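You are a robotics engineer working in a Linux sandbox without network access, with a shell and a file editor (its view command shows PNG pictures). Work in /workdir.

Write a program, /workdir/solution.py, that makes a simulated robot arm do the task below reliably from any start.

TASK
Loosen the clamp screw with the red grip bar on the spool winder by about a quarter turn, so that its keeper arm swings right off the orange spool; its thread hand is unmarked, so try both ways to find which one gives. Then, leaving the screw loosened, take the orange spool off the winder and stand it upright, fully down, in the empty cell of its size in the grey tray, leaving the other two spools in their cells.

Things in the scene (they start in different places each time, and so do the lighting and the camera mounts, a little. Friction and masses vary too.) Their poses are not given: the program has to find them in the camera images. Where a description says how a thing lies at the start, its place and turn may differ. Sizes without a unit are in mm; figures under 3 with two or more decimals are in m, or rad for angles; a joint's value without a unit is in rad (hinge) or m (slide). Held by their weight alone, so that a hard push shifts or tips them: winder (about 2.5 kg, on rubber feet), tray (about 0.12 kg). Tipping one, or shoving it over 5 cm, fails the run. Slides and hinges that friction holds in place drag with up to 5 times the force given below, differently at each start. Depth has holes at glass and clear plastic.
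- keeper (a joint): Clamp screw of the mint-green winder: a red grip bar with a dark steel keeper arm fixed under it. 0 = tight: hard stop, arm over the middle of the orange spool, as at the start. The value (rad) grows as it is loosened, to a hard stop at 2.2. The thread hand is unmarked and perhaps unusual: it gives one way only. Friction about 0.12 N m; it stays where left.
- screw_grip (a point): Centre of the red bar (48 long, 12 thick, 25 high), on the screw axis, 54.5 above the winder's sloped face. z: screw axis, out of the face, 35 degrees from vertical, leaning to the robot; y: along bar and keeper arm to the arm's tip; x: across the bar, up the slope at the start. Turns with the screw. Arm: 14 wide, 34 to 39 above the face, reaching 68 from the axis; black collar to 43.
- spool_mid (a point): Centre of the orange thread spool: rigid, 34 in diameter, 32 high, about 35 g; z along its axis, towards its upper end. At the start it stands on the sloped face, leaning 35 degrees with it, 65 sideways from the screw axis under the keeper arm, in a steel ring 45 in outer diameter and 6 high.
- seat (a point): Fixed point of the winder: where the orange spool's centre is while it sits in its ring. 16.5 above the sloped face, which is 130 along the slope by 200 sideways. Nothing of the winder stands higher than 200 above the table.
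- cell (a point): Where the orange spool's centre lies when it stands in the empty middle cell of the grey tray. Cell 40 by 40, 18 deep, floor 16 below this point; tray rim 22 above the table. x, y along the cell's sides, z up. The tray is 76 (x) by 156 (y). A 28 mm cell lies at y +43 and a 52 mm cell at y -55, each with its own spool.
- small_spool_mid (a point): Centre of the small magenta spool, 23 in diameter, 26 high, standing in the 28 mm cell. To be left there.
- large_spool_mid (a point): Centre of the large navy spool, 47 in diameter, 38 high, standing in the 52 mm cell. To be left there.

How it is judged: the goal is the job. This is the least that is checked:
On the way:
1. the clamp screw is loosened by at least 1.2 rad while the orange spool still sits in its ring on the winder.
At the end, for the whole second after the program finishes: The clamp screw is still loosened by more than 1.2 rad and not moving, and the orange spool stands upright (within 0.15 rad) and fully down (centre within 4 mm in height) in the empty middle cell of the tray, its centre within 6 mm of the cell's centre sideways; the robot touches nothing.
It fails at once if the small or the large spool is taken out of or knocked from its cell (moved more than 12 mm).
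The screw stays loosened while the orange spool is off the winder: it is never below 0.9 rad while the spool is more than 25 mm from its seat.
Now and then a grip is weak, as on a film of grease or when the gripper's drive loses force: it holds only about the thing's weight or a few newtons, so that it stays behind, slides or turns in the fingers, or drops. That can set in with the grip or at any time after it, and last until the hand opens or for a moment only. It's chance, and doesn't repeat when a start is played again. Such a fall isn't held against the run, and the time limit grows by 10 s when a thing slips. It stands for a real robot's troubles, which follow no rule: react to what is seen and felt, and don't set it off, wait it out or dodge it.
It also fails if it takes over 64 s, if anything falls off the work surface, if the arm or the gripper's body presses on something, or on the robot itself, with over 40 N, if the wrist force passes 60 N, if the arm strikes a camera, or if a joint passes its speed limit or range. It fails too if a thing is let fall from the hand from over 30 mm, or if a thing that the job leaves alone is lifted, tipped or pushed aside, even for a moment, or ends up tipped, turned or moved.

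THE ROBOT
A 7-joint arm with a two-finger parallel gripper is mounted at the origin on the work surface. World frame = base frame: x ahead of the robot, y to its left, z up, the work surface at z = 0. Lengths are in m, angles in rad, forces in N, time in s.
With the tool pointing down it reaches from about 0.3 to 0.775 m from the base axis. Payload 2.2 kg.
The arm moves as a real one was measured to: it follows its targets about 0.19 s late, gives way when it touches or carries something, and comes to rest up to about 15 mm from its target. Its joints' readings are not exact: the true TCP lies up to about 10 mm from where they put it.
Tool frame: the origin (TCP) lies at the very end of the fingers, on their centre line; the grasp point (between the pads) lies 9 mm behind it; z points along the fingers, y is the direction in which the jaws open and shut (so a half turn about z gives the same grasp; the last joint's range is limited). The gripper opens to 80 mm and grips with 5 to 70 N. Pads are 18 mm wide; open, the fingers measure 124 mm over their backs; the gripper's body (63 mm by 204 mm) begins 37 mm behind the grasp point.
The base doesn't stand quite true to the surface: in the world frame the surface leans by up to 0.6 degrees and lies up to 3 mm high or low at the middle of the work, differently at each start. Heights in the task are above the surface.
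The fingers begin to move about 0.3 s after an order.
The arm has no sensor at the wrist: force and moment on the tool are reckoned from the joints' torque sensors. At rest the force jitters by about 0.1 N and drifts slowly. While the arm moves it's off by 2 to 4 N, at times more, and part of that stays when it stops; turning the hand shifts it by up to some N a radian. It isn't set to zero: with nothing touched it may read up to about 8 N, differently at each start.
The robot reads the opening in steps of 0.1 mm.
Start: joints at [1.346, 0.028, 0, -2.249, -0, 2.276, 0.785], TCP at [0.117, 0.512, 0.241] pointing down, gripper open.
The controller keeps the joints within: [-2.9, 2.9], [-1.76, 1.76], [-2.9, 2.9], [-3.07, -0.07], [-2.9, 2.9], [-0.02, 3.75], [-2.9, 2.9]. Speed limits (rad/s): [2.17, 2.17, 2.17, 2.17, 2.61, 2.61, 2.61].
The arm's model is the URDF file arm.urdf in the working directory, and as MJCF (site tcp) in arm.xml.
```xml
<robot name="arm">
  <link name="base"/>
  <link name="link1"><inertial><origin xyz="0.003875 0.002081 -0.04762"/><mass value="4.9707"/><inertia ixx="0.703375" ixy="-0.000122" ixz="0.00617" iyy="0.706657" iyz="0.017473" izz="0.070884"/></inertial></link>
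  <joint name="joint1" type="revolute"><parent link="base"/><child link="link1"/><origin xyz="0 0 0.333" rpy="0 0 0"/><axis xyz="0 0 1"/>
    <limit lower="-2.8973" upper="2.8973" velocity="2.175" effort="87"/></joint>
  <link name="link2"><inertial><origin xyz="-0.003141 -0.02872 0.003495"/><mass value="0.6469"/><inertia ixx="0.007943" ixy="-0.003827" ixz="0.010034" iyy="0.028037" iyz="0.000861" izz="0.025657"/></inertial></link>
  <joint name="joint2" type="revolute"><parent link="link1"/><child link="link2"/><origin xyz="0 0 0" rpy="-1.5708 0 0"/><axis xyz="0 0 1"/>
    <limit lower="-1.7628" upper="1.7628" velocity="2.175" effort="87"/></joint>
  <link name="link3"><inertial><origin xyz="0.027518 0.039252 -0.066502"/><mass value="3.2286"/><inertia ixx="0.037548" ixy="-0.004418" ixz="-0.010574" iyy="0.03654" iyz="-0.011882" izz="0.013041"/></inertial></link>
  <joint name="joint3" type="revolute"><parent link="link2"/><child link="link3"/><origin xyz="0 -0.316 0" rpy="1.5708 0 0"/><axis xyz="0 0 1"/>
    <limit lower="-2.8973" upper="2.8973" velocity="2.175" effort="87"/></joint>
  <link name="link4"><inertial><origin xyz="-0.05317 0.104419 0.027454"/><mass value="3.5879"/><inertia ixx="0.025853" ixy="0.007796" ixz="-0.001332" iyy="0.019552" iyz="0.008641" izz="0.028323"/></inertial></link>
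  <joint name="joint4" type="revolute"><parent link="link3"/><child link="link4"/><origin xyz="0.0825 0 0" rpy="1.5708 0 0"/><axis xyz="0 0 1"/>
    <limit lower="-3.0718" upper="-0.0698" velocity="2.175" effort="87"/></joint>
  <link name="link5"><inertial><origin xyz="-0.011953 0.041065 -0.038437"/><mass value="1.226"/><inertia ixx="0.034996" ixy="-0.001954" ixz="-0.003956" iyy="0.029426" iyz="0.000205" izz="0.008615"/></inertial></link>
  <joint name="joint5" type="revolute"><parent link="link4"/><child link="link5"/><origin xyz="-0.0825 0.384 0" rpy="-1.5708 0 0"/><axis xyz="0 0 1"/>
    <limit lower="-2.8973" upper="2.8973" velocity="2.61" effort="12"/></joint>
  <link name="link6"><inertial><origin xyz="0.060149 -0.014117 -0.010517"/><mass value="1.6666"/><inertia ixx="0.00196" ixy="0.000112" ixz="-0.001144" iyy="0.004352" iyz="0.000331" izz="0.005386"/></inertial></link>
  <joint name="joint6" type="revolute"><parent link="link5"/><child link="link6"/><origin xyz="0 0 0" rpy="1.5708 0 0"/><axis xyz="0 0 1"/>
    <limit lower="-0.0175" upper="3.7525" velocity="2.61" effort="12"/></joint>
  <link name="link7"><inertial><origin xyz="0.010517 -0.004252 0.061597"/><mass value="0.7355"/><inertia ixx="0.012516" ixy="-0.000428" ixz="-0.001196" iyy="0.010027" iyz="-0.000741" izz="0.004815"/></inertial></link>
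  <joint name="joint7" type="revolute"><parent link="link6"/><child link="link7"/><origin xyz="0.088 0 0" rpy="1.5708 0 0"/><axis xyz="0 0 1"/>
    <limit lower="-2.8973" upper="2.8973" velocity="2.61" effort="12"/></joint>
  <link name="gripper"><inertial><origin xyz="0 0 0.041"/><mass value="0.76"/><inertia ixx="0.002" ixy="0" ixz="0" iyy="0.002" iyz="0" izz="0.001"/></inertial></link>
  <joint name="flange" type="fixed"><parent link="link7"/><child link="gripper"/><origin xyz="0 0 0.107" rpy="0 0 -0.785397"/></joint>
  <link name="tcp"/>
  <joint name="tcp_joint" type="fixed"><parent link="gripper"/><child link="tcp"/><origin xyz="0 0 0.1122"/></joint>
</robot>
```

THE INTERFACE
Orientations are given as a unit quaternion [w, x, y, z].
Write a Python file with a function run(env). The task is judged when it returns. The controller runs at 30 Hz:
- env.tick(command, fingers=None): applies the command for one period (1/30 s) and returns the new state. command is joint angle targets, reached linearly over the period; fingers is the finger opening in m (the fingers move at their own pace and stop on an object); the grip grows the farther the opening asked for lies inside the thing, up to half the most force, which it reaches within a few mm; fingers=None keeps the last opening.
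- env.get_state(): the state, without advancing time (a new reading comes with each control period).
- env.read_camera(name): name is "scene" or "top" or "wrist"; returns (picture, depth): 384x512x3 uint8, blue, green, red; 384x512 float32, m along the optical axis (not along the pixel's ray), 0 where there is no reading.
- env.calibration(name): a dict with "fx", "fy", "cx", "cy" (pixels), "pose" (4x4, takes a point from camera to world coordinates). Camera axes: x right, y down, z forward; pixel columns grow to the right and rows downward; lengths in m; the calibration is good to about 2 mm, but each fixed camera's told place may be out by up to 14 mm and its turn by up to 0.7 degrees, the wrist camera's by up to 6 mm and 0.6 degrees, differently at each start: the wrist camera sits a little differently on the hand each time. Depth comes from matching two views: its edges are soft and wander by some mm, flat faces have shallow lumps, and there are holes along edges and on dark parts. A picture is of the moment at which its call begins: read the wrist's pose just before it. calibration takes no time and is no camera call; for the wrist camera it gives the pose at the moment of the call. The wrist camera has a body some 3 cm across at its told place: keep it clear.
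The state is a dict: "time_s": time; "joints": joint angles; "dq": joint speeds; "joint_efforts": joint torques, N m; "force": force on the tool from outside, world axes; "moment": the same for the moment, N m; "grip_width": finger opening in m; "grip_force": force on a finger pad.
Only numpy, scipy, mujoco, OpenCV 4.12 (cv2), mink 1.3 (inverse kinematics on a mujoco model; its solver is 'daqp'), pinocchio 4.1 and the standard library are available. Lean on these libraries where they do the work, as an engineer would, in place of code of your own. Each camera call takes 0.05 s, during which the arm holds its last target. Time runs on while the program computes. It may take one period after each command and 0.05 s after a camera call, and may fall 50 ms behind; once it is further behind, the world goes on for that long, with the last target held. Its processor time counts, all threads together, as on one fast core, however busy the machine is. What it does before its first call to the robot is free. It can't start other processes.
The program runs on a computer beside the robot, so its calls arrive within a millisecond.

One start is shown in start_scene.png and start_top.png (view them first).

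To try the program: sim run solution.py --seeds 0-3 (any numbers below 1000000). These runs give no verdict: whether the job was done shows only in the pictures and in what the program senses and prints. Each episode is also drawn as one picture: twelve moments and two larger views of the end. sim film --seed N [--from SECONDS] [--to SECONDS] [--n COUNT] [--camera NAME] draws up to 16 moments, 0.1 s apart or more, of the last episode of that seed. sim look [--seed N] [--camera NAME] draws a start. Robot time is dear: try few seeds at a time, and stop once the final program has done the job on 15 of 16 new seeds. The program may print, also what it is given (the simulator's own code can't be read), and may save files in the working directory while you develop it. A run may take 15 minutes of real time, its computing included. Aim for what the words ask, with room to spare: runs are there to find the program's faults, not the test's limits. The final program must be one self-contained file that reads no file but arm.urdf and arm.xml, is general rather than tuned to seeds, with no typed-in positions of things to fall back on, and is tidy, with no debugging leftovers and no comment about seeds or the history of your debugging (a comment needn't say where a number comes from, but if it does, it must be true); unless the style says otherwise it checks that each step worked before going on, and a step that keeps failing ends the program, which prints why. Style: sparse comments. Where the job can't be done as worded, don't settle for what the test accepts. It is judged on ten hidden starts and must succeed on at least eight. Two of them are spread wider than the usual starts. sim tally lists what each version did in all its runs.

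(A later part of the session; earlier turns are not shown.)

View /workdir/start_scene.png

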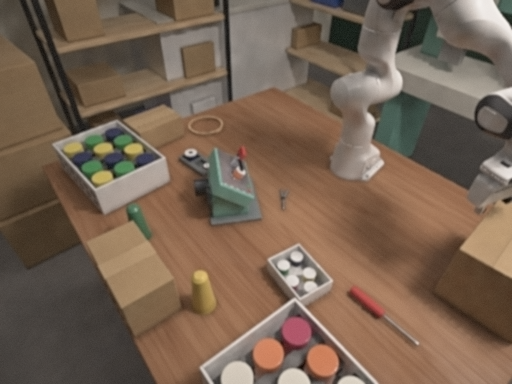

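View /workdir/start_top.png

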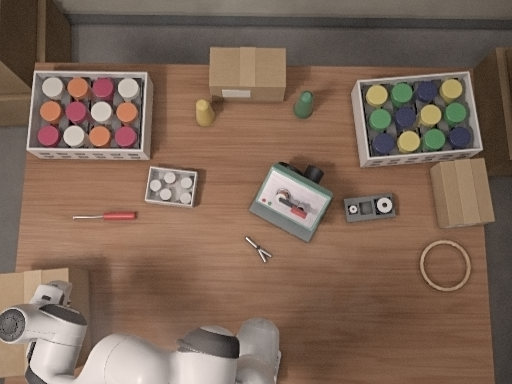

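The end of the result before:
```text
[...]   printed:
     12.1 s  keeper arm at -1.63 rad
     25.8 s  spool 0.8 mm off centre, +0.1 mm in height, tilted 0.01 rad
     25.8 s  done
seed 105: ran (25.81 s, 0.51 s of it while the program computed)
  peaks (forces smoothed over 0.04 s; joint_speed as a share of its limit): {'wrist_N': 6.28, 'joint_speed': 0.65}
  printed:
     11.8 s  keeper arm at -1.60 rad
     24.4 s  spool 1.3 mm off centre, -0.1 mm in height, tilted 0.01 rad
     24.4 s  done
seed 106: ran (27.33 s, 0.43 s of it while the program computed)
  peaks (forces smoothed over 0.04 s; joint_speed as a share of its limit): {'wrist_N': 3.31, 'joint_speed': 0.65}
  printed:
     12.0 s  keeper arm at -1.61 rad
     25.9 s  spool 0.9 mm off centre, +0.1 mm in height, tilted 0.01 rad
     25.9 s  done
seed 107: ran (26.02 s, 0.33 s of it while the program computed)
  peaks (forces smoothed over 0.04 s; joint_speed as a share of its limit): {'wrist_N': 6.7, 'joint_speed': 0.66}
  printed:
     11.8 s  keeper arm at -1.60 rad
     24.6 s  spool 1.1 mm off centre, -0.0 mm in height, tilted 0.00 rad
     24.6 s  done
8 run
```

```bash
cd /workdir; grep -n -e '^def ' -e '^class ' -e '^    def ' solution.py | awk '{print $2,$3}' | cut -d'(' -f1 | sort | uniq -d; sed -n 1,45p solution.py; sed -n '/^def sight_standing_spool/,/^class Job/p' solution.py
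```

```text
def __init__
"""Loosen the winder's clamp screw, then move the orange spool to its cell in the tray."""
import cv2
import mink
import mujoco
import numpy as np
from numpy.linalg import inv, norm
from scipy.ndimage import gaussian_filter1d
from scipy.optimize import least_squares
from scipy.spatial.transform import Rotation

cv2.setNumThreads(1)

DT = 1 / 30
UP = np.array([0.0, 0.0, 1.0])

SLOPE = np.radians(35)
BAR_TOP, BAR_THICK, ARM_TOP = 0.067, 0.012, 0.039
SEAT = np.array([0.0, 0.065, 0.0165])
RADIUS, HALF = 0.017, 0.016
RIM, CELL_DEPTH = 0.022, 0.018
TRAY_CELLS = ((0.043, 0.014, 0.0115), (0.0, 0.020, 0.0), (-0.055, 0.026, 0.0235))  # y, half side, spool radius
TRAY_HALF, TRAY_MID = (0.038, 0.078), -0.012
LARGE_TOP = 0.020  # above the rim
PAD, FLANGE, WRIST = 0.018, 0.1122, (0, 0, -0.22)

CRUISE = 0.245
BAR_GRIP, BAR_VIEW = 0.049, 0.115
SPOOL_GRIP, SHALLOW_GRIP = 0.011, 0.007
SPOOL_OPENING, CELL_OPENING = 0.052, 0.043
QUARTER_TURN, LOOSE = 1.62, 1.4
LEAN = (-0.56, 0.8)  # hand's tilt about the jaw axis that keeps camera and body off the table

# Approximate model of the arm's own controller and joint friction; it reproduces logged motions.
JOINT_STIFFNESS, HAND_STIFFNESS = np.array([40.0, 30, 50, 25, 35, 25, 10]), np.repeat([270.0, 13.0], 3)
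JOINT_DAMPING, HAND_DAMPING = np.array([5.4, 7.1, 6.7, 5.5, 4.0, 2.3, 1.3]), np.repeat([22.0, 1.7], 3)
FRICTION = np.array([0.86, 0.56, 0.83, 0.6, 0.78, 0.78, 0.3])
JOINT_SPEED = np.array([1.2, 1.2, 1.2, 1.2, 1.5, 1.5, 1.7])


class Failure(Exception):
    pass


class Lost(Failure):
    """A failure that another try would not mend."""
def sight_standing_spool(view, F, centre, floor, reach):
    """The spool standing about `centre` along F's z axis, seen above the height `floor`; in world coordinates."""
    p = view.points(F)[view.valid]
    p = p[(norm(p[:, :2] - centre[:2], axis=1) < reach) & (p[:, 2] > floor) & (p[:, 2] < centre[2] + 0.04)]
    lid = p[p[:, 2] > centre[2] + HALF - 0.004]
    if len(lid) < 300:
        return None
    fit = fit_spool(p, [(np.median(lid, 0) - HALF * UP, UP)])
    return fit and (apply(F, fit[0]), F[:3, :3] @ fit[1])


def upper_end(view, centre, axis):
    """The axis turned towards the end that bears the dark dot, or None if neither end shows."""
    to_camera = unit(view.T[:3, 3] - centre)
    axis = axis * np.sign(axis @ to_camera)
    end = frame(axis, np.eye(3)[np.abs(axis).argmin()], centre + HALF * axis)
    if unit(view.T[:3, 3] - end[:3, 3]) @ axis < 0.2:
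        return None
    shade = view.flatten(view.g, end, (0.013, 0.013), 0.001)
    on_end = view.flatten(np.abs(view.points(end)[..., 2]) < 0.004, end, (0.013, 0.013), 0.001) > 0.5
    r = np.hypot(*(np.indices(shade.shape) - 13))
    ring = (r > 9) & (r < 13)
    if on_end[ring].mean() < 0.6:
        return None
    return axis if np.percentile(shade[r < 6], 25) < 0.86 * np.median(shade[ring]) else -axis


def sight_held_spool(view, tool, expected, floor):
    """Centre and axis of the spool in the tool frame, or None if it is not seen between the fingers."""
    p = view.points(tool)[view.valid & (view.points(floor)[..., 2] > 0)]
    p = p[(np.abs(p[:, 1]) < 0.0145) & (np.abs(p[:, 0]) < 0.034) & (p[:, 2] > -0.036) & (p[:, 2] < 0.04)]
    centre, axis = expected
    fit = fit_spool(p, [expected], 0.85)
    if fit is None or angle_between(fit[1], axis) > 0.15:
        fit = fit_spool(p, [(centre, turn(y=a)[:3, :3] @ axis) for a in (0, 0.6, -0.6, 1.2, -1.2)], 0.6)
    if fit is None:
        return None
    centre, seen = fit[0], fit[1] * np.sign(fit[1] @ axis)
    if angle_between(seen, axis) > 0.5:
        marked = upper_end(view, apply(tool, centre), tool[:3, :3] @ seen)
        seen = seen if marked is None else marked @ tool[:3, :3]
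    return centre, seen


def clearance(T, opening, camera, pts):
    """Least signed distance from the points to the hand as it comes in to pose T and shuts on a spool."""
    boxes = [((0, 0, -0.11), (0.032, 0.102, 0.064)), ((0, 0, -0.25), (0.05, 0.05, 0.12)),
             (camera - 0.03 * UP, (0.018, 0.018, 0.048))]
    for side in (-1, 1):
        for z, half_z, thick in ((-0.009, 0.009, 0.014), (-0.032, 0.014, 0.026)):
            outer = opening / 2 + thick
            boxes.append(((0, side * (outer + RADIUS) / 2, z), (0.0095, (outer - RADIUS) / 2, half_z)))
    p = apply(inv(T), pts)
    p = p[(np.abs(p[:, :2]) < 0.15).all(1)]
    gaps = np.full(len(p), np.inf)
    for centre, half in boxes:
        d = np.abs(p - centre) - half
        gaps = np.minimum(gaps, norm(np.maximum(d, 0), axis=1) + np.minimum(d.max(1), 0))
    return np.partition(gaps, 3)[3] if len(gaps) > 3 else 1.0


def upright(yaw, lean=0.0):
    return facing(turn(z=yaw)) @ turn(y=lean)


def crosswise(yaw):
    """Whether jaws at this yaw over the cell reach over the neighbouring spools."""
    return abs(np.sin(yaw)) > 0.8


def landing(axis):
    """Lean at which to set down a spool held with this axis, and the quarter turns it will then be from upright."""
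    if abs(axis[1]) > 0.6:
        return 0.0, 1
    pitch = np.arctan2(axis[0], -axis[2])
    for turns in range(3):
        wanted = pitch - np.sign(pitch) * turns * np.pi / 2
        lean = np.clip(wanted, *LEAN)
        if abs(wanted - lean) < 0.45:
            break
    return lean, turns


def grasps_on(centre, axis, grip):
    """Ways to take a loose spool, each with a penalty for the work it leaves."""
    around = np.arange(16) * np.pi / 8
    heading = np.arctan2(axis[1], axis[0]) - np.pi / 2
    if abs(axis[2]) > 0.8:
        S = frame(axis * np.sign(axis[2]), [0, 1, 0], centre)
        for yaw in around:
            yield 0.0 if axis[2] > 0 else 3.2, facing(S @ turn(z=yaw), z=HALF - grip)
    for yaw in around if abs(axis[2]) > 0.98 else (heading, heading + np.pi):
        for lean in (*LEAN, 0.0):
            R = upright(yaw, lean)
            for depth in (0.005, 0.0, -0.002 if lean else 0.002):
                yield 1 + landing(axis @ R[:3, :3])[1] + 20 * (0.005 - depth), shift(*centre) @ R @ shift(z=depth)
        if abs(axis[2]) < 0.2:
            yield 2.2, shift(*centre) @ upright(yaw + np.pi / 2) @ shift(z=-0.005)


class Map:
    """Heights above the table at the start, from a fixed camera."""
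    STEP, HALF = 0.004, np.array([0.48, 0.8])

    def __init__(self, view):
        self.table = table = find_table(view)
        P = view.points(table)
        height = cv2.medianBlur(np.where(view.valid, P[..., 2], 0).astype(np.float32), 3)
        keep = view.valid & (np.abs(P[..., :2]) < self.HALF).all(2) & (height < 0.26)
        self.heights = np.full(self.index(self.HALF) + np.array(1), -1, np.float32)
        np.maximum.at(self.heights, self.index(P[keep]), height[keep])
        self.heights = cv2.dilate(self.heights, np.ones((3, 3)))
        contrast = view.g / (cv2.medianBlur(np.minimum(view.g, 255).astype(np.uint8), 21) + 1.0)
        wood = view.flatten((view.r > 1.25 * view.b) & (np.abs(contrast - 1) < 0.13), table, self.HALF, self.STEP).T > 0.5
        self.bare = cv2.medianBlur((wood & (np.abs(self.heights) < 0.016)).astype(np.uint8), 3)

    def index(self, p):
        return tuple(np.round((p[..., :2] + self.HALF) / self.STEP).astype(int).T)

    def place(self, cells, z):
        return apply(self.table, np.column_stack([cells * self.STEP - self.HALF, z]))

    def obstacles(self, above):
        cells = np.argwhere(self.heights > above)[::2]
        tops = self.heights[tuple(cells.T)] + 0.008  # thin walls read low
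        return np.vstack([self.place(cells[tops - d > above], tops[tops - d > above] - d) for d in (0, 0.03, 0.06, 0.09)])

    def free_spot(self, near):
        room = cv2.distanceTransform(self.bare, cv2.DIST_L2, 3) * self.STEP
        cells = np.argwhere(self.bare)
        p = self.place(cells, np.zeros(len(cells)))
        score = (np.minimum(room[tuple(cells.T)], 0.11) - 0.15 * norm(p[:, :2] - near[:2], axis=1)
                 - np.maximum(np.abs(norm(p[:, :2], axis=1) - 0.5) - 0.1, 0))
        return p[score.argmax()]

    def rise(self, view):
        """How far each point of the view stands above what was there at the start."""
        P = view.points(self.table)
        keep = view.valid & (np.abs(P[..., :2]) < self.HALF).all(2) & (P[..., 2] < 0.2)
        before = self.heights[self.index(P[keep])]
        rise = np.zeros(keep.shape, np.float32)
        rise[keep] = np.where(before > -0.02, P[keep][:, 2] - np.maximum(before, 0), 0)
        return rise

    def newcomers(self, view):
        """Centres of spool-sized things in the view that were not there at the start, likeliest first."""
        P, rise = view.points(self.table), self.rise(view)
        found = []
        for blob in blobs((cv2.medianBlur(rise, 3) > 0.012) & (rise > 0.012), 12):
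            p = P[blob]
            sides = np.array(cv2.minAreaRect(p[:, :2] * 1000)[1]) / 1000
            top = np.percentile(p[:, 2], 85)
            if sides.min() > 0.012 and sides.max() < 0.065 and np.median(rise[blob]) < 0.045 and 0.024 < top < 0.075:
                odd = np.abs(sides - 0.034).sum() + abs(top - 0.033)
                found.append((odd, apply(self.table, [*np.median(p[:, :2], 0), top - RADIUS])))
        return [centre for _, centre in sorted(found, key=lambda f: f[0])]


# ---------------------------------------------------------------- motion

class Kinematics:
    def __init__(self):
        self.model = mujoco.MjModel.from_xml_path("arm.xml")
        self.config = mink.Configuration(self.model)
        self.tool = mink.FrameTask("tcp", "site", position_cost=3.0, orientation_cost=1.0, lm_damping=0.05)
        self.point = mink.FrameTask("tcp", "site", position_cost=3.0, orientation_cost=0.0, lm_damping=0.05)
        self.calm = mink.DampingTask(self.model, cost=0.02)
        self.limits = [mink.ConfigurationLimit(self.model, min_distance_from_limits=0.09)]
        self.lo, self.hi = self.model.jnt_range.T

    def fk(self, q):
        self.config.update(q)
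        return self.config.get_transform_frame_to_world("tcp", "site").as_matrix()

    def jacobian(self, q):
        self.config.update(q)
        return self.config.get_frame_jacobian("tcp", "site")

    def self_gap(self, q):
        """Rough distance of wrist and hand from the robot's base and upper arm."""
        T = self.fk(q)
        link = self.config.data.xpos
        hand = apply(T, [(0, 0, -0.01), (0.075, -0.01, -0.09), (0, 0.075, -0.08), (0, -0.075, -0.08), (0, 0, -0.15)])
        p, radii = np.vstack([hand, link[5], link[7]]), np.array([0.03, 0.025, 0.04, 0.04, 0.055, 0.07, 0.06])
        gaps = []
        for a, b, radius in ((np.zeros(3), link[1], 0.085), (link[1], link[3], 0.08)):
            along = np.clip((p - a) @ (b - a) / norm(b - a) ** 2, 0, 1)
            gaps.append((norm(p - a - np.outer(along, b - a), axis=1) - radii).min() - radius)
        return min(gaps)

    def ik(self, T, q, steps, task=None):
        task = task or self.tool
        self.config.update(np.clip(q, self.lo + 0.09, self.hi - 0.09))
        task.set_target(mink.SE3.from_matrix(T))
        for _ in range(steps):
            v = mink.solve_ik(self.config, [task, self.calm], 1.0, "daqp", limits=self.limits)
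            self.config.integrate_inplace(v, 1.0)
        return self.config.q.copy()

    def line(self, q, goal, count=None):
        """Joint path along a straight line to the goal; the last joint does the twisting."""
        start = self.fk(q)
        spin = rotation_between(start, goal)
        count = count or int(3 + 100 * norm(goal[:3, 3] - start[:3, 3]) + 10 * norm(spin))
        path = [q]
        for i in range(count):
            path.append(self.ik(blend(start, goal, (i + 1) / count), path[-1] + np.eye(7)[6] * spin[2] / count, 3))
        return path

    def swing(self, q, goal):
        """Joint path that blends two postures while the TCP keeps to a gentle arc about the base."""
        a, b = self.fk(q)[:3, 3], self.fk(goal)[:3, 3]
        arch = min(0.03, 0.1 * norm(b - a) + 0.01 * np.abs(goal - q).max())
        polar = [np.array([norm(p[:2]), np.arctan2(p[1], p[0]), p[2]]) for p in (a, b)]
        path = [q]
        for s in np.linspace(0, 1, 41)[1:]:
            plain = q + s * (goal - q)
            r, bearing, z = polar[0] + s * (polar[1] - polar[0])
            T = pose(self.fk(plain)[:3, :3], [r * np.cos(bearing), r * np.sin(bearing), z + arch * np.sin(np.pi * s)])
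            path.append(self.ik(T, plain, 4, self.point))
        return path

    def posture(self, poses, now, spare=0.3):
        """Cost and joints of the best posture for the first pose from which the others follow smoothly.

        `spare` is the room wanted in the last joint."""
        bearing = np.arctan2(poses[0][1, 3], poses[0][0, 3])
        way = poses[:1] + [blend(A, B, s) for A, B in zip(poses, poses[1:]) for s in (1 / 3, 2 / 3, 1)]
        seeds = [now.copy()]
        for swivel, lean in ((0, 0.1), (0.7, 0.4), (-0.7, 0.4), (1.4, 0.7), (1.3, -0.8), (1.0, -0.5), (1.7, -0.6), (1.2, -1.4)):
            seeds += [np.array([bearing + swivel, lean, -swivel, -2.4, wrist, 2.7, 0]) for wrist in (0, -1, 1, -1.9)]
        best = (np.inf, None)
        for seed in seeds:
            x = self.fk(seed)[:3, :2].T @ poses[0][:3, 0]
            seed[6] = (seed[6] + np.arctan2(x[1], x[0]) + np.pi) % (2 * np.pi) - np.pi
            path = [self.ik(poses[0], seed, 12)]
            for T in way[1:]:
                path.append(self.ik(T, path[-1], 3))
            path = np.array(path)
            miss = max(np.abs(self.fk(q) - T).max() for q, T in zip(path, way))
            room = np.minimum(path - self.lo, self.hi - path) - [0.5, 0.3, 0.5, 0.25, 0.5, 0.25, spare]
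            agility = min(np.linalg.svd(self.jacobian(q) * np.repeat([[3], [1]], 3, 0))[1][-1] for q in path[::3])
            cramped = max(0, 0.04 - min(self.self_gap(q) for q in path[::3]))
            cost = (400 * miss + 300 * cramped + np.abs(np.diff(path, axis=0)).sum() + 10 * np.maximum(-room, 0).max(0).sum()
                    + 40 * max(0, 0.2 - agility) + 0.6 * np.abs(path[0] - now)[:6].sum())
            if cost < best[0]:
                best = (cost, path[0])
        return best


class Arm:
    def __init__(self, env):
        self.kin = Kinematics()
        self.env = env
        self.state = env.get_state()
        self.ref = np.array(self.state["joints"])
        self.trim, self.speed, self.accel = np.zeros((3, 7))
        self.opening = 0.08
        self.carrying, self.let_go_at = False, None
        self.eye = inv(self.tool) @ env.calibration("wrist")["pose"]

    @property
    def tool(self):
        return self.kin.fk(self.state["joints"])

    @property
    def width(self):
        return self.state["grip_width"]

    def step(self, ref, firm=True):
        """One period. Firm tracking works off the joints' stiction; otherwise the arm gives way."""
        speed = (ref - self.ref) / DT
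        self.accel += 0.85 * (np.clip((speed - self.speed) / DT, -5, 5) - self.accel)
        self.speed = speed
        q, dq = self.state["joints"], self.state["dq"]
        error = np.clip(self.ref - q - 0.073 * dq - 0.02 * speed, -0.04, 0.04) * firm
        self.trim = np.clip(self.trim + 2 * DT * np.clip(error, -0.005, 0.005), -0.02, 0.02)
        J = self.kin.jacobian(q)
        J[:3] += np.cross(FLANGE * UP, J[3:].T).T
        torque = (0.75 * (JOINT_DAMPING * speed + J.T @ (HAND_DAMPING * (J @ speed)))
                  + 0.85 * self.kin.config.get_inertia_matrix() @ self.accel
                  + 0.87 * FRICTION * np.clip((error + 0.35 * speed) / 0.0012, -1, 1))
        stiffness = np.diag(JOINT_STIFFNESS) + J.T @ (HAND_STIFFNESS[:, None] * J)
        command = ref + np.linalg.solve(stiffness, torque) + error + self.trim
        self.ref = ref
        self.state = self.env.tick(np.clip(command, self.kin.lo + 0.03, self.kin.hi - 0.03), self.opening)
        if self.carrying and self.width < 0.024:
            self.carrying, self.let_go_at = False, self.tool[:3, 3]

    def wait(self, seconds, firm=True):
        for _ in range(round(seconds / DT)):
            self.step(self.ref, firm)

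    def settle(self, seconds=0.5):
        goal = self.kin.fk(self.ref)[:3, 3]
        for i in range(round(seconds / DT)):
            self.step(self.ref)
            if i > 2 and norm(self.tool[:3, 3] - goal) < 0.001 and np.abs(self.state["dq"]).max() < 0.02:
                break

    def play(self, path, speed=0.4, guard=20.0, firm=True):
        """Run along a joint path. On a force over `guard` it stops, eases back a little and returns False."""
        path = np.array(path)
        tcp = np.array([self.kin.fk(q)[:3, 3] for q in path])
        cost = np.maximum((np.abs(np.diff(path, axis=0)) / JOINT_SPEED).max(1), norm(np.diff(tcp, axis=0), axis=1) / speed)
        clock = np.append(0, np.cumsum(cost + 1e-6))
        ticks = int(np.ceil(clock[-1] / DT))
        ramp = int(np.clip(40 * np.sqrt(np.abs(path[-1] - path[0]).max()), 5, 15))
        t = (np.arange(ticks + ramp + 1) - ramp / 2) * DT
        refs = np.column_stack([np.interp(t, clock, joint) for joint in path.T])
        refs = gaussian_filter1d(refs, ramp / 4, axis=0, mode="nearest", truncate=2.0)
        if min(self.kin.self_gap(q) for q in path[::2]) < min(0, self.kin.self_gap(path[0])):
            raise Failure("the way leads too near the robot itself")
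        rest = force = np.array(self.state["force"])
        passed = [self.state["joints"]]
        for ref in [*refs[1:], path[-1]]:
            self.step(ref, firm)
            passed.append(self.state["joints"])
            force = (force + self.state["force"]) / 2
            if norm(force - rest) > guard:
                self.ref = np.array(self.state["joints"])
                for q in passed[:-7:-1]:
                    self.step(np.array(q), False)
                return False
        return True

    def lines(self, q, goals):
        path = [q]
        for goal in goals:
            path += self.kin.line(path[-1], goal)[1:]
        if np.abs(self.kin.fk(path[-1]) - goals[-1]).max() > 0.03:
            raise Failure("a pose is out of reach")
        return path

    def reach(self, *goals, **how):
        return self.play(self.lines(self.ref, goals), **how)

    def move(self, *goals, **how):
        if not self.reach(*goals, **how):
            raise Failure("the hand met something on its way")

    def travel(self, posture, *goals, height=CRUISE):
        """Rise, cross to the posture and go on through the goals."""
        here = self.kin.fk(self.ref)
        path = self.lines(self.ref, [at_height(here, max(here[2, 3], height))])
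        path += self.kin.swing(path[-1], posture)[1:]
        if goals:
            path += self.lines(path[-1], goals)[1:]
        if not self.play(path):
            raise Failure("the hand met something while crossing the table")

    def back_off(self, distance):
        self.move(self.kin.fk(self.ref) @ shift(z=-distance), speed=0.2)

    def release(self, opening):
        self.carrying, self.opening, self.let_go_at = False, opening, self.tool[:3, 3]
        for _ in range(45):
            self.step(self.ref, False)
            if self.width > opening - 0.004:
                break
        self.ref = np.array(self.state["joints"])

    def grip(self):
        self.opening, widths = 0.0, []
        for _ in range(50):
            self.step(self.ref, False)
            widths.append(self.width)
            if len(widths) > 14 and np.ptp(widths[-4:]) < 0.0003:
                break
        self.ref = np.array(self.state["joints"])

    def look(self):
        """Wrist view, and the tool pose it was taken from."""
        self.state = self.env.get_state()
        tool, cal = self.tool, self.env.calibration("wrist")
        return View(*self.env.read_camera("wrist"), cal, tool @ self.eye), tool


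# ---------------------------------------------------------------- the job

class Job:
```

```bash
cd /workdir; sim run solution.py --seeds 108-115 | grep -v drawn; python - <<'E'
import cv2,glob,numpy as np,os
ims=[]
for s in range(100,116):
    f=max(glob.glob(f'pics/film_*_{s}.png'),key=os.path.getmtime);m=cv2.imread(f)[675:]
    ims.append(np.hstack([cv2.resize(m[:,130:500],(185,225),interpolation=cv2.INTER_AREA),m[70:295,740:1055]]))
cv2.imwrite('m.png',np.vstack([np.hstack(ims[i:i+4]) for i in range(0,16,4)]))
E
sim tally | tail -30
```

View /workdir/m.png

```text
seed 108: ran (26.2 s, 0.47 s of it while the program computed)
  peaks (forces smoothed over 0.04 s; joint_speed as a share of its limit): {'wrist_N': 6.01, 'joint_speed': 0.65}
  printed:
     12.0 s  keeper arm at -1.60 rad
     24.8 s  spool 0.2 mm off centre, +0.0 mm in height, tilted 0.00 rad
     24.8 s  done
seed 109: ran (27.35 s, 0.42 s of it while the program computed)
  peaks (forces smoothed over 0.04 s; joint_speed as a share of its limit): {'wrist_N': 4.12, 'joint_speed': 0.65}
  printed:
     12.1 s  keeper arm at -1.62 rad
     26.0 s  spool 1.2 mm off centre, +0.1 mm in height, tilted 0.01 rad
     26.0 s  done
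seed 110: ran (26.8 s, 0.37 s of it while the program computed)
  peaks (forces smoothed over 0.04 s; joint_speed as a share of its limit): {'wrist_N': 5.37, 'joint_speed': 0.65}
  printed:
     11.9 s  keeper arm at -1.60 rad
     25.4 s  spool 0.6 mm off centre, +0.2 mm in height, tilted 0.00 rad
     25.4 s  done
seed 111: ran (27.68 s, 0.42 s of it while the program computed)
  peaks (forces smoothed over 0.04 s; joint_speed as a share of its limit): {'wrist_N': 5.15, 'joint_speed': 0.65}
  printed:
     12.4 s  keeper arm at -1.59 rad
     26.3 s  spool 0.7 mm off centre, -0.1 mm in height, tilted 0.00 rad
     26.3 s  done
seed 112: ran (28.03 s, 0.47 s of it while the program computed)
  peaks (forces smoothed over 0.04 s; joint_speed as a share of its limit): {'wrist_N': 7.62, 'joint_speed': 0.65}
  printed:
     12.5 s  keeper arm at -1.60 rad
     26.6 s  spool 1.2 mm off centre, -0.0 mm in height, tilted 0.00 rad
     26.6 s  done
seed 113: ran (26.19 s, 0.42 s of it while the program computed)
  peaks (forces smoothed over 0.04 s; joint_speed as a share of its limit): {'wrist_N': 6.14, 'joint_speed': 0.65}
  printed:
     12.4 s  keeper arm at -1.60 rad
     24.8 s  spool 1.1 mm off centre, +0.1 mm in height, tilted 0.00 rad
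     24.8 s  done
seed 114: ran (27.21 s, 0.44 s of it while the program computed)
  peaks (forces smoothed over 0.04 s; joint_speed as a share of its limit): {'wrist_N': 5.68, 'joint_speed': 0.65}
  printed:
     12.2 s  keeper arm at -1.60 rad
     25.8 s  spool 0.3 mm off centre, +0.0 mm in height, tilted 0.01 rad
     25.8 s  done
seed 115: ran (26.15 s, 0.45 s of it while the program computed)
  peaks (forces smoothed over 0.04 s; joint_speed as a share of its limit): {'wrist_N': 6.57, 'joint_speed': 0.65}
  printed:
     11.7 s  keeper arm at -1.61 rad
     24.7 s  spool 0.5 mm off centre, +0.0 mm in height, tilted 0.00 rad
     24.7 s  done
8 run
versions 1-8: 42 runs
version 9, ex_lift.py: 1 runs, on seeds 6; peak wrist force 3 N, highest fall 107 mm, largest shift of a thing to be left alone 0 mm
version 10, ex_tray.py: 1 runs, on seeds 7; peak wrist force 6 N, highest fall 46 mm, largest shift of a thing to be left alone 0 mm
version 11, ex_high.py: 1 runs, on seeds 3; peak wrist force 6 N, highest fall 80 mm, largest shift of a thing to be left alone 0 mm
version 12, ex_mid.py: 2 runs, on seeds 4,10; peak wrist force 12 N, highest fall 188 mm, largest shift of a thing to be left alone 6 mm
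version 13, ex.py: 1 runs, on seeds 10; peak wrist force 5 N, highest fall 0 mm, largest shift of a thing to be left alone 0 mm
version 14, ex.py: 2 runs, on seeds 2,10; peak wrist force 7 N, highest fall 0 mm, largest shift of a thing to be left alone 0 mm
version 15, ex.py: 8 runs, on seeds 11-14,20-21,23,25; peak wrist force 8 N, highest fall 0 mm, largest shift of a thing to be left alone 0 mm
version 16, ex_lift.py: 2 runs, on seeds 6,21; peak wrist force 8 N, highest fall 94 mm, largest shift of a thing to be left alone 0 mm
version 17, ex_tray.py: 1 runs, on seeds 20; peak wrist force 7 N, highest fall 39 mm, largest shift of a thing to be left alone 0 mm
version 18, ex_lift.py: 1 runs, on seeds 15; peak wrist force 5 N, highest fall 0 mm, largest shift of a thing to be left alone 0 mm
version 19, ex_lift.py: 1 runs, on seeds 21; peak wrist force 8 N, highest fall 135 mm, largest shift of a thing to be left alone 0 mm
version 20, solution.py as it stands: 16 runs, on seeds 100-115; peak wrist force 8 N, highest fall 0 mm, largest shift of a thing to be left alone 0 mm
```

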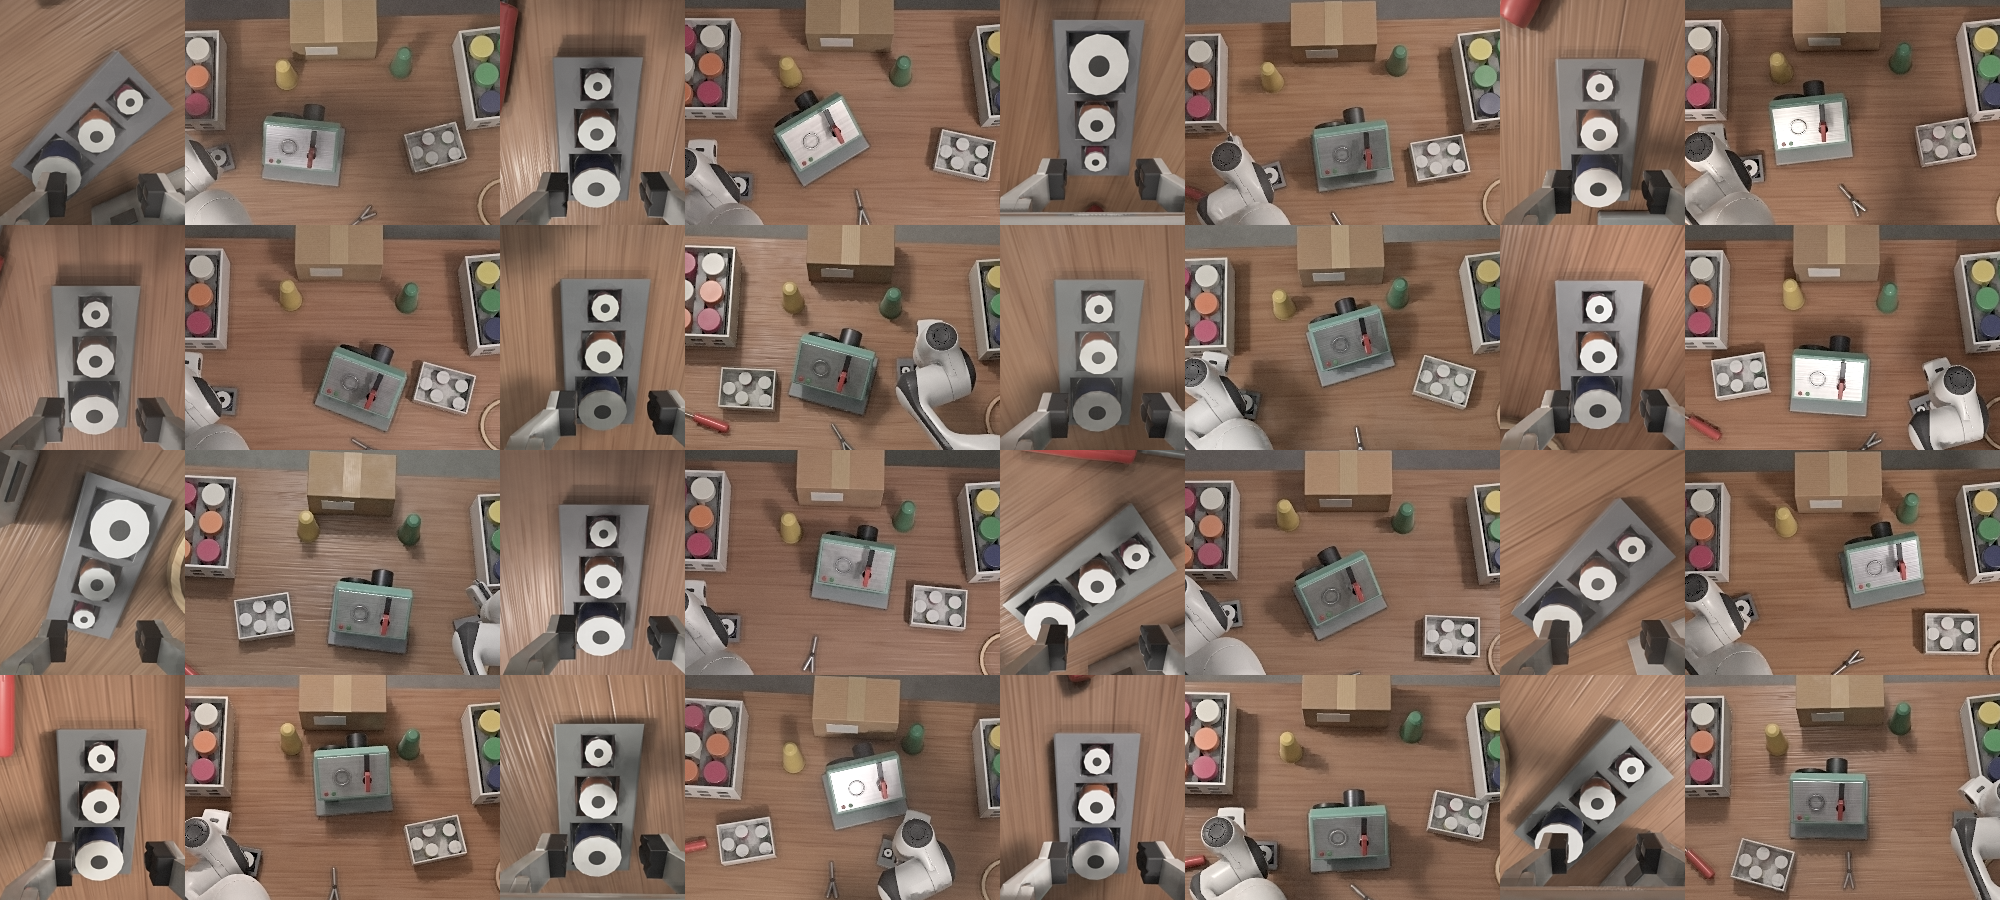

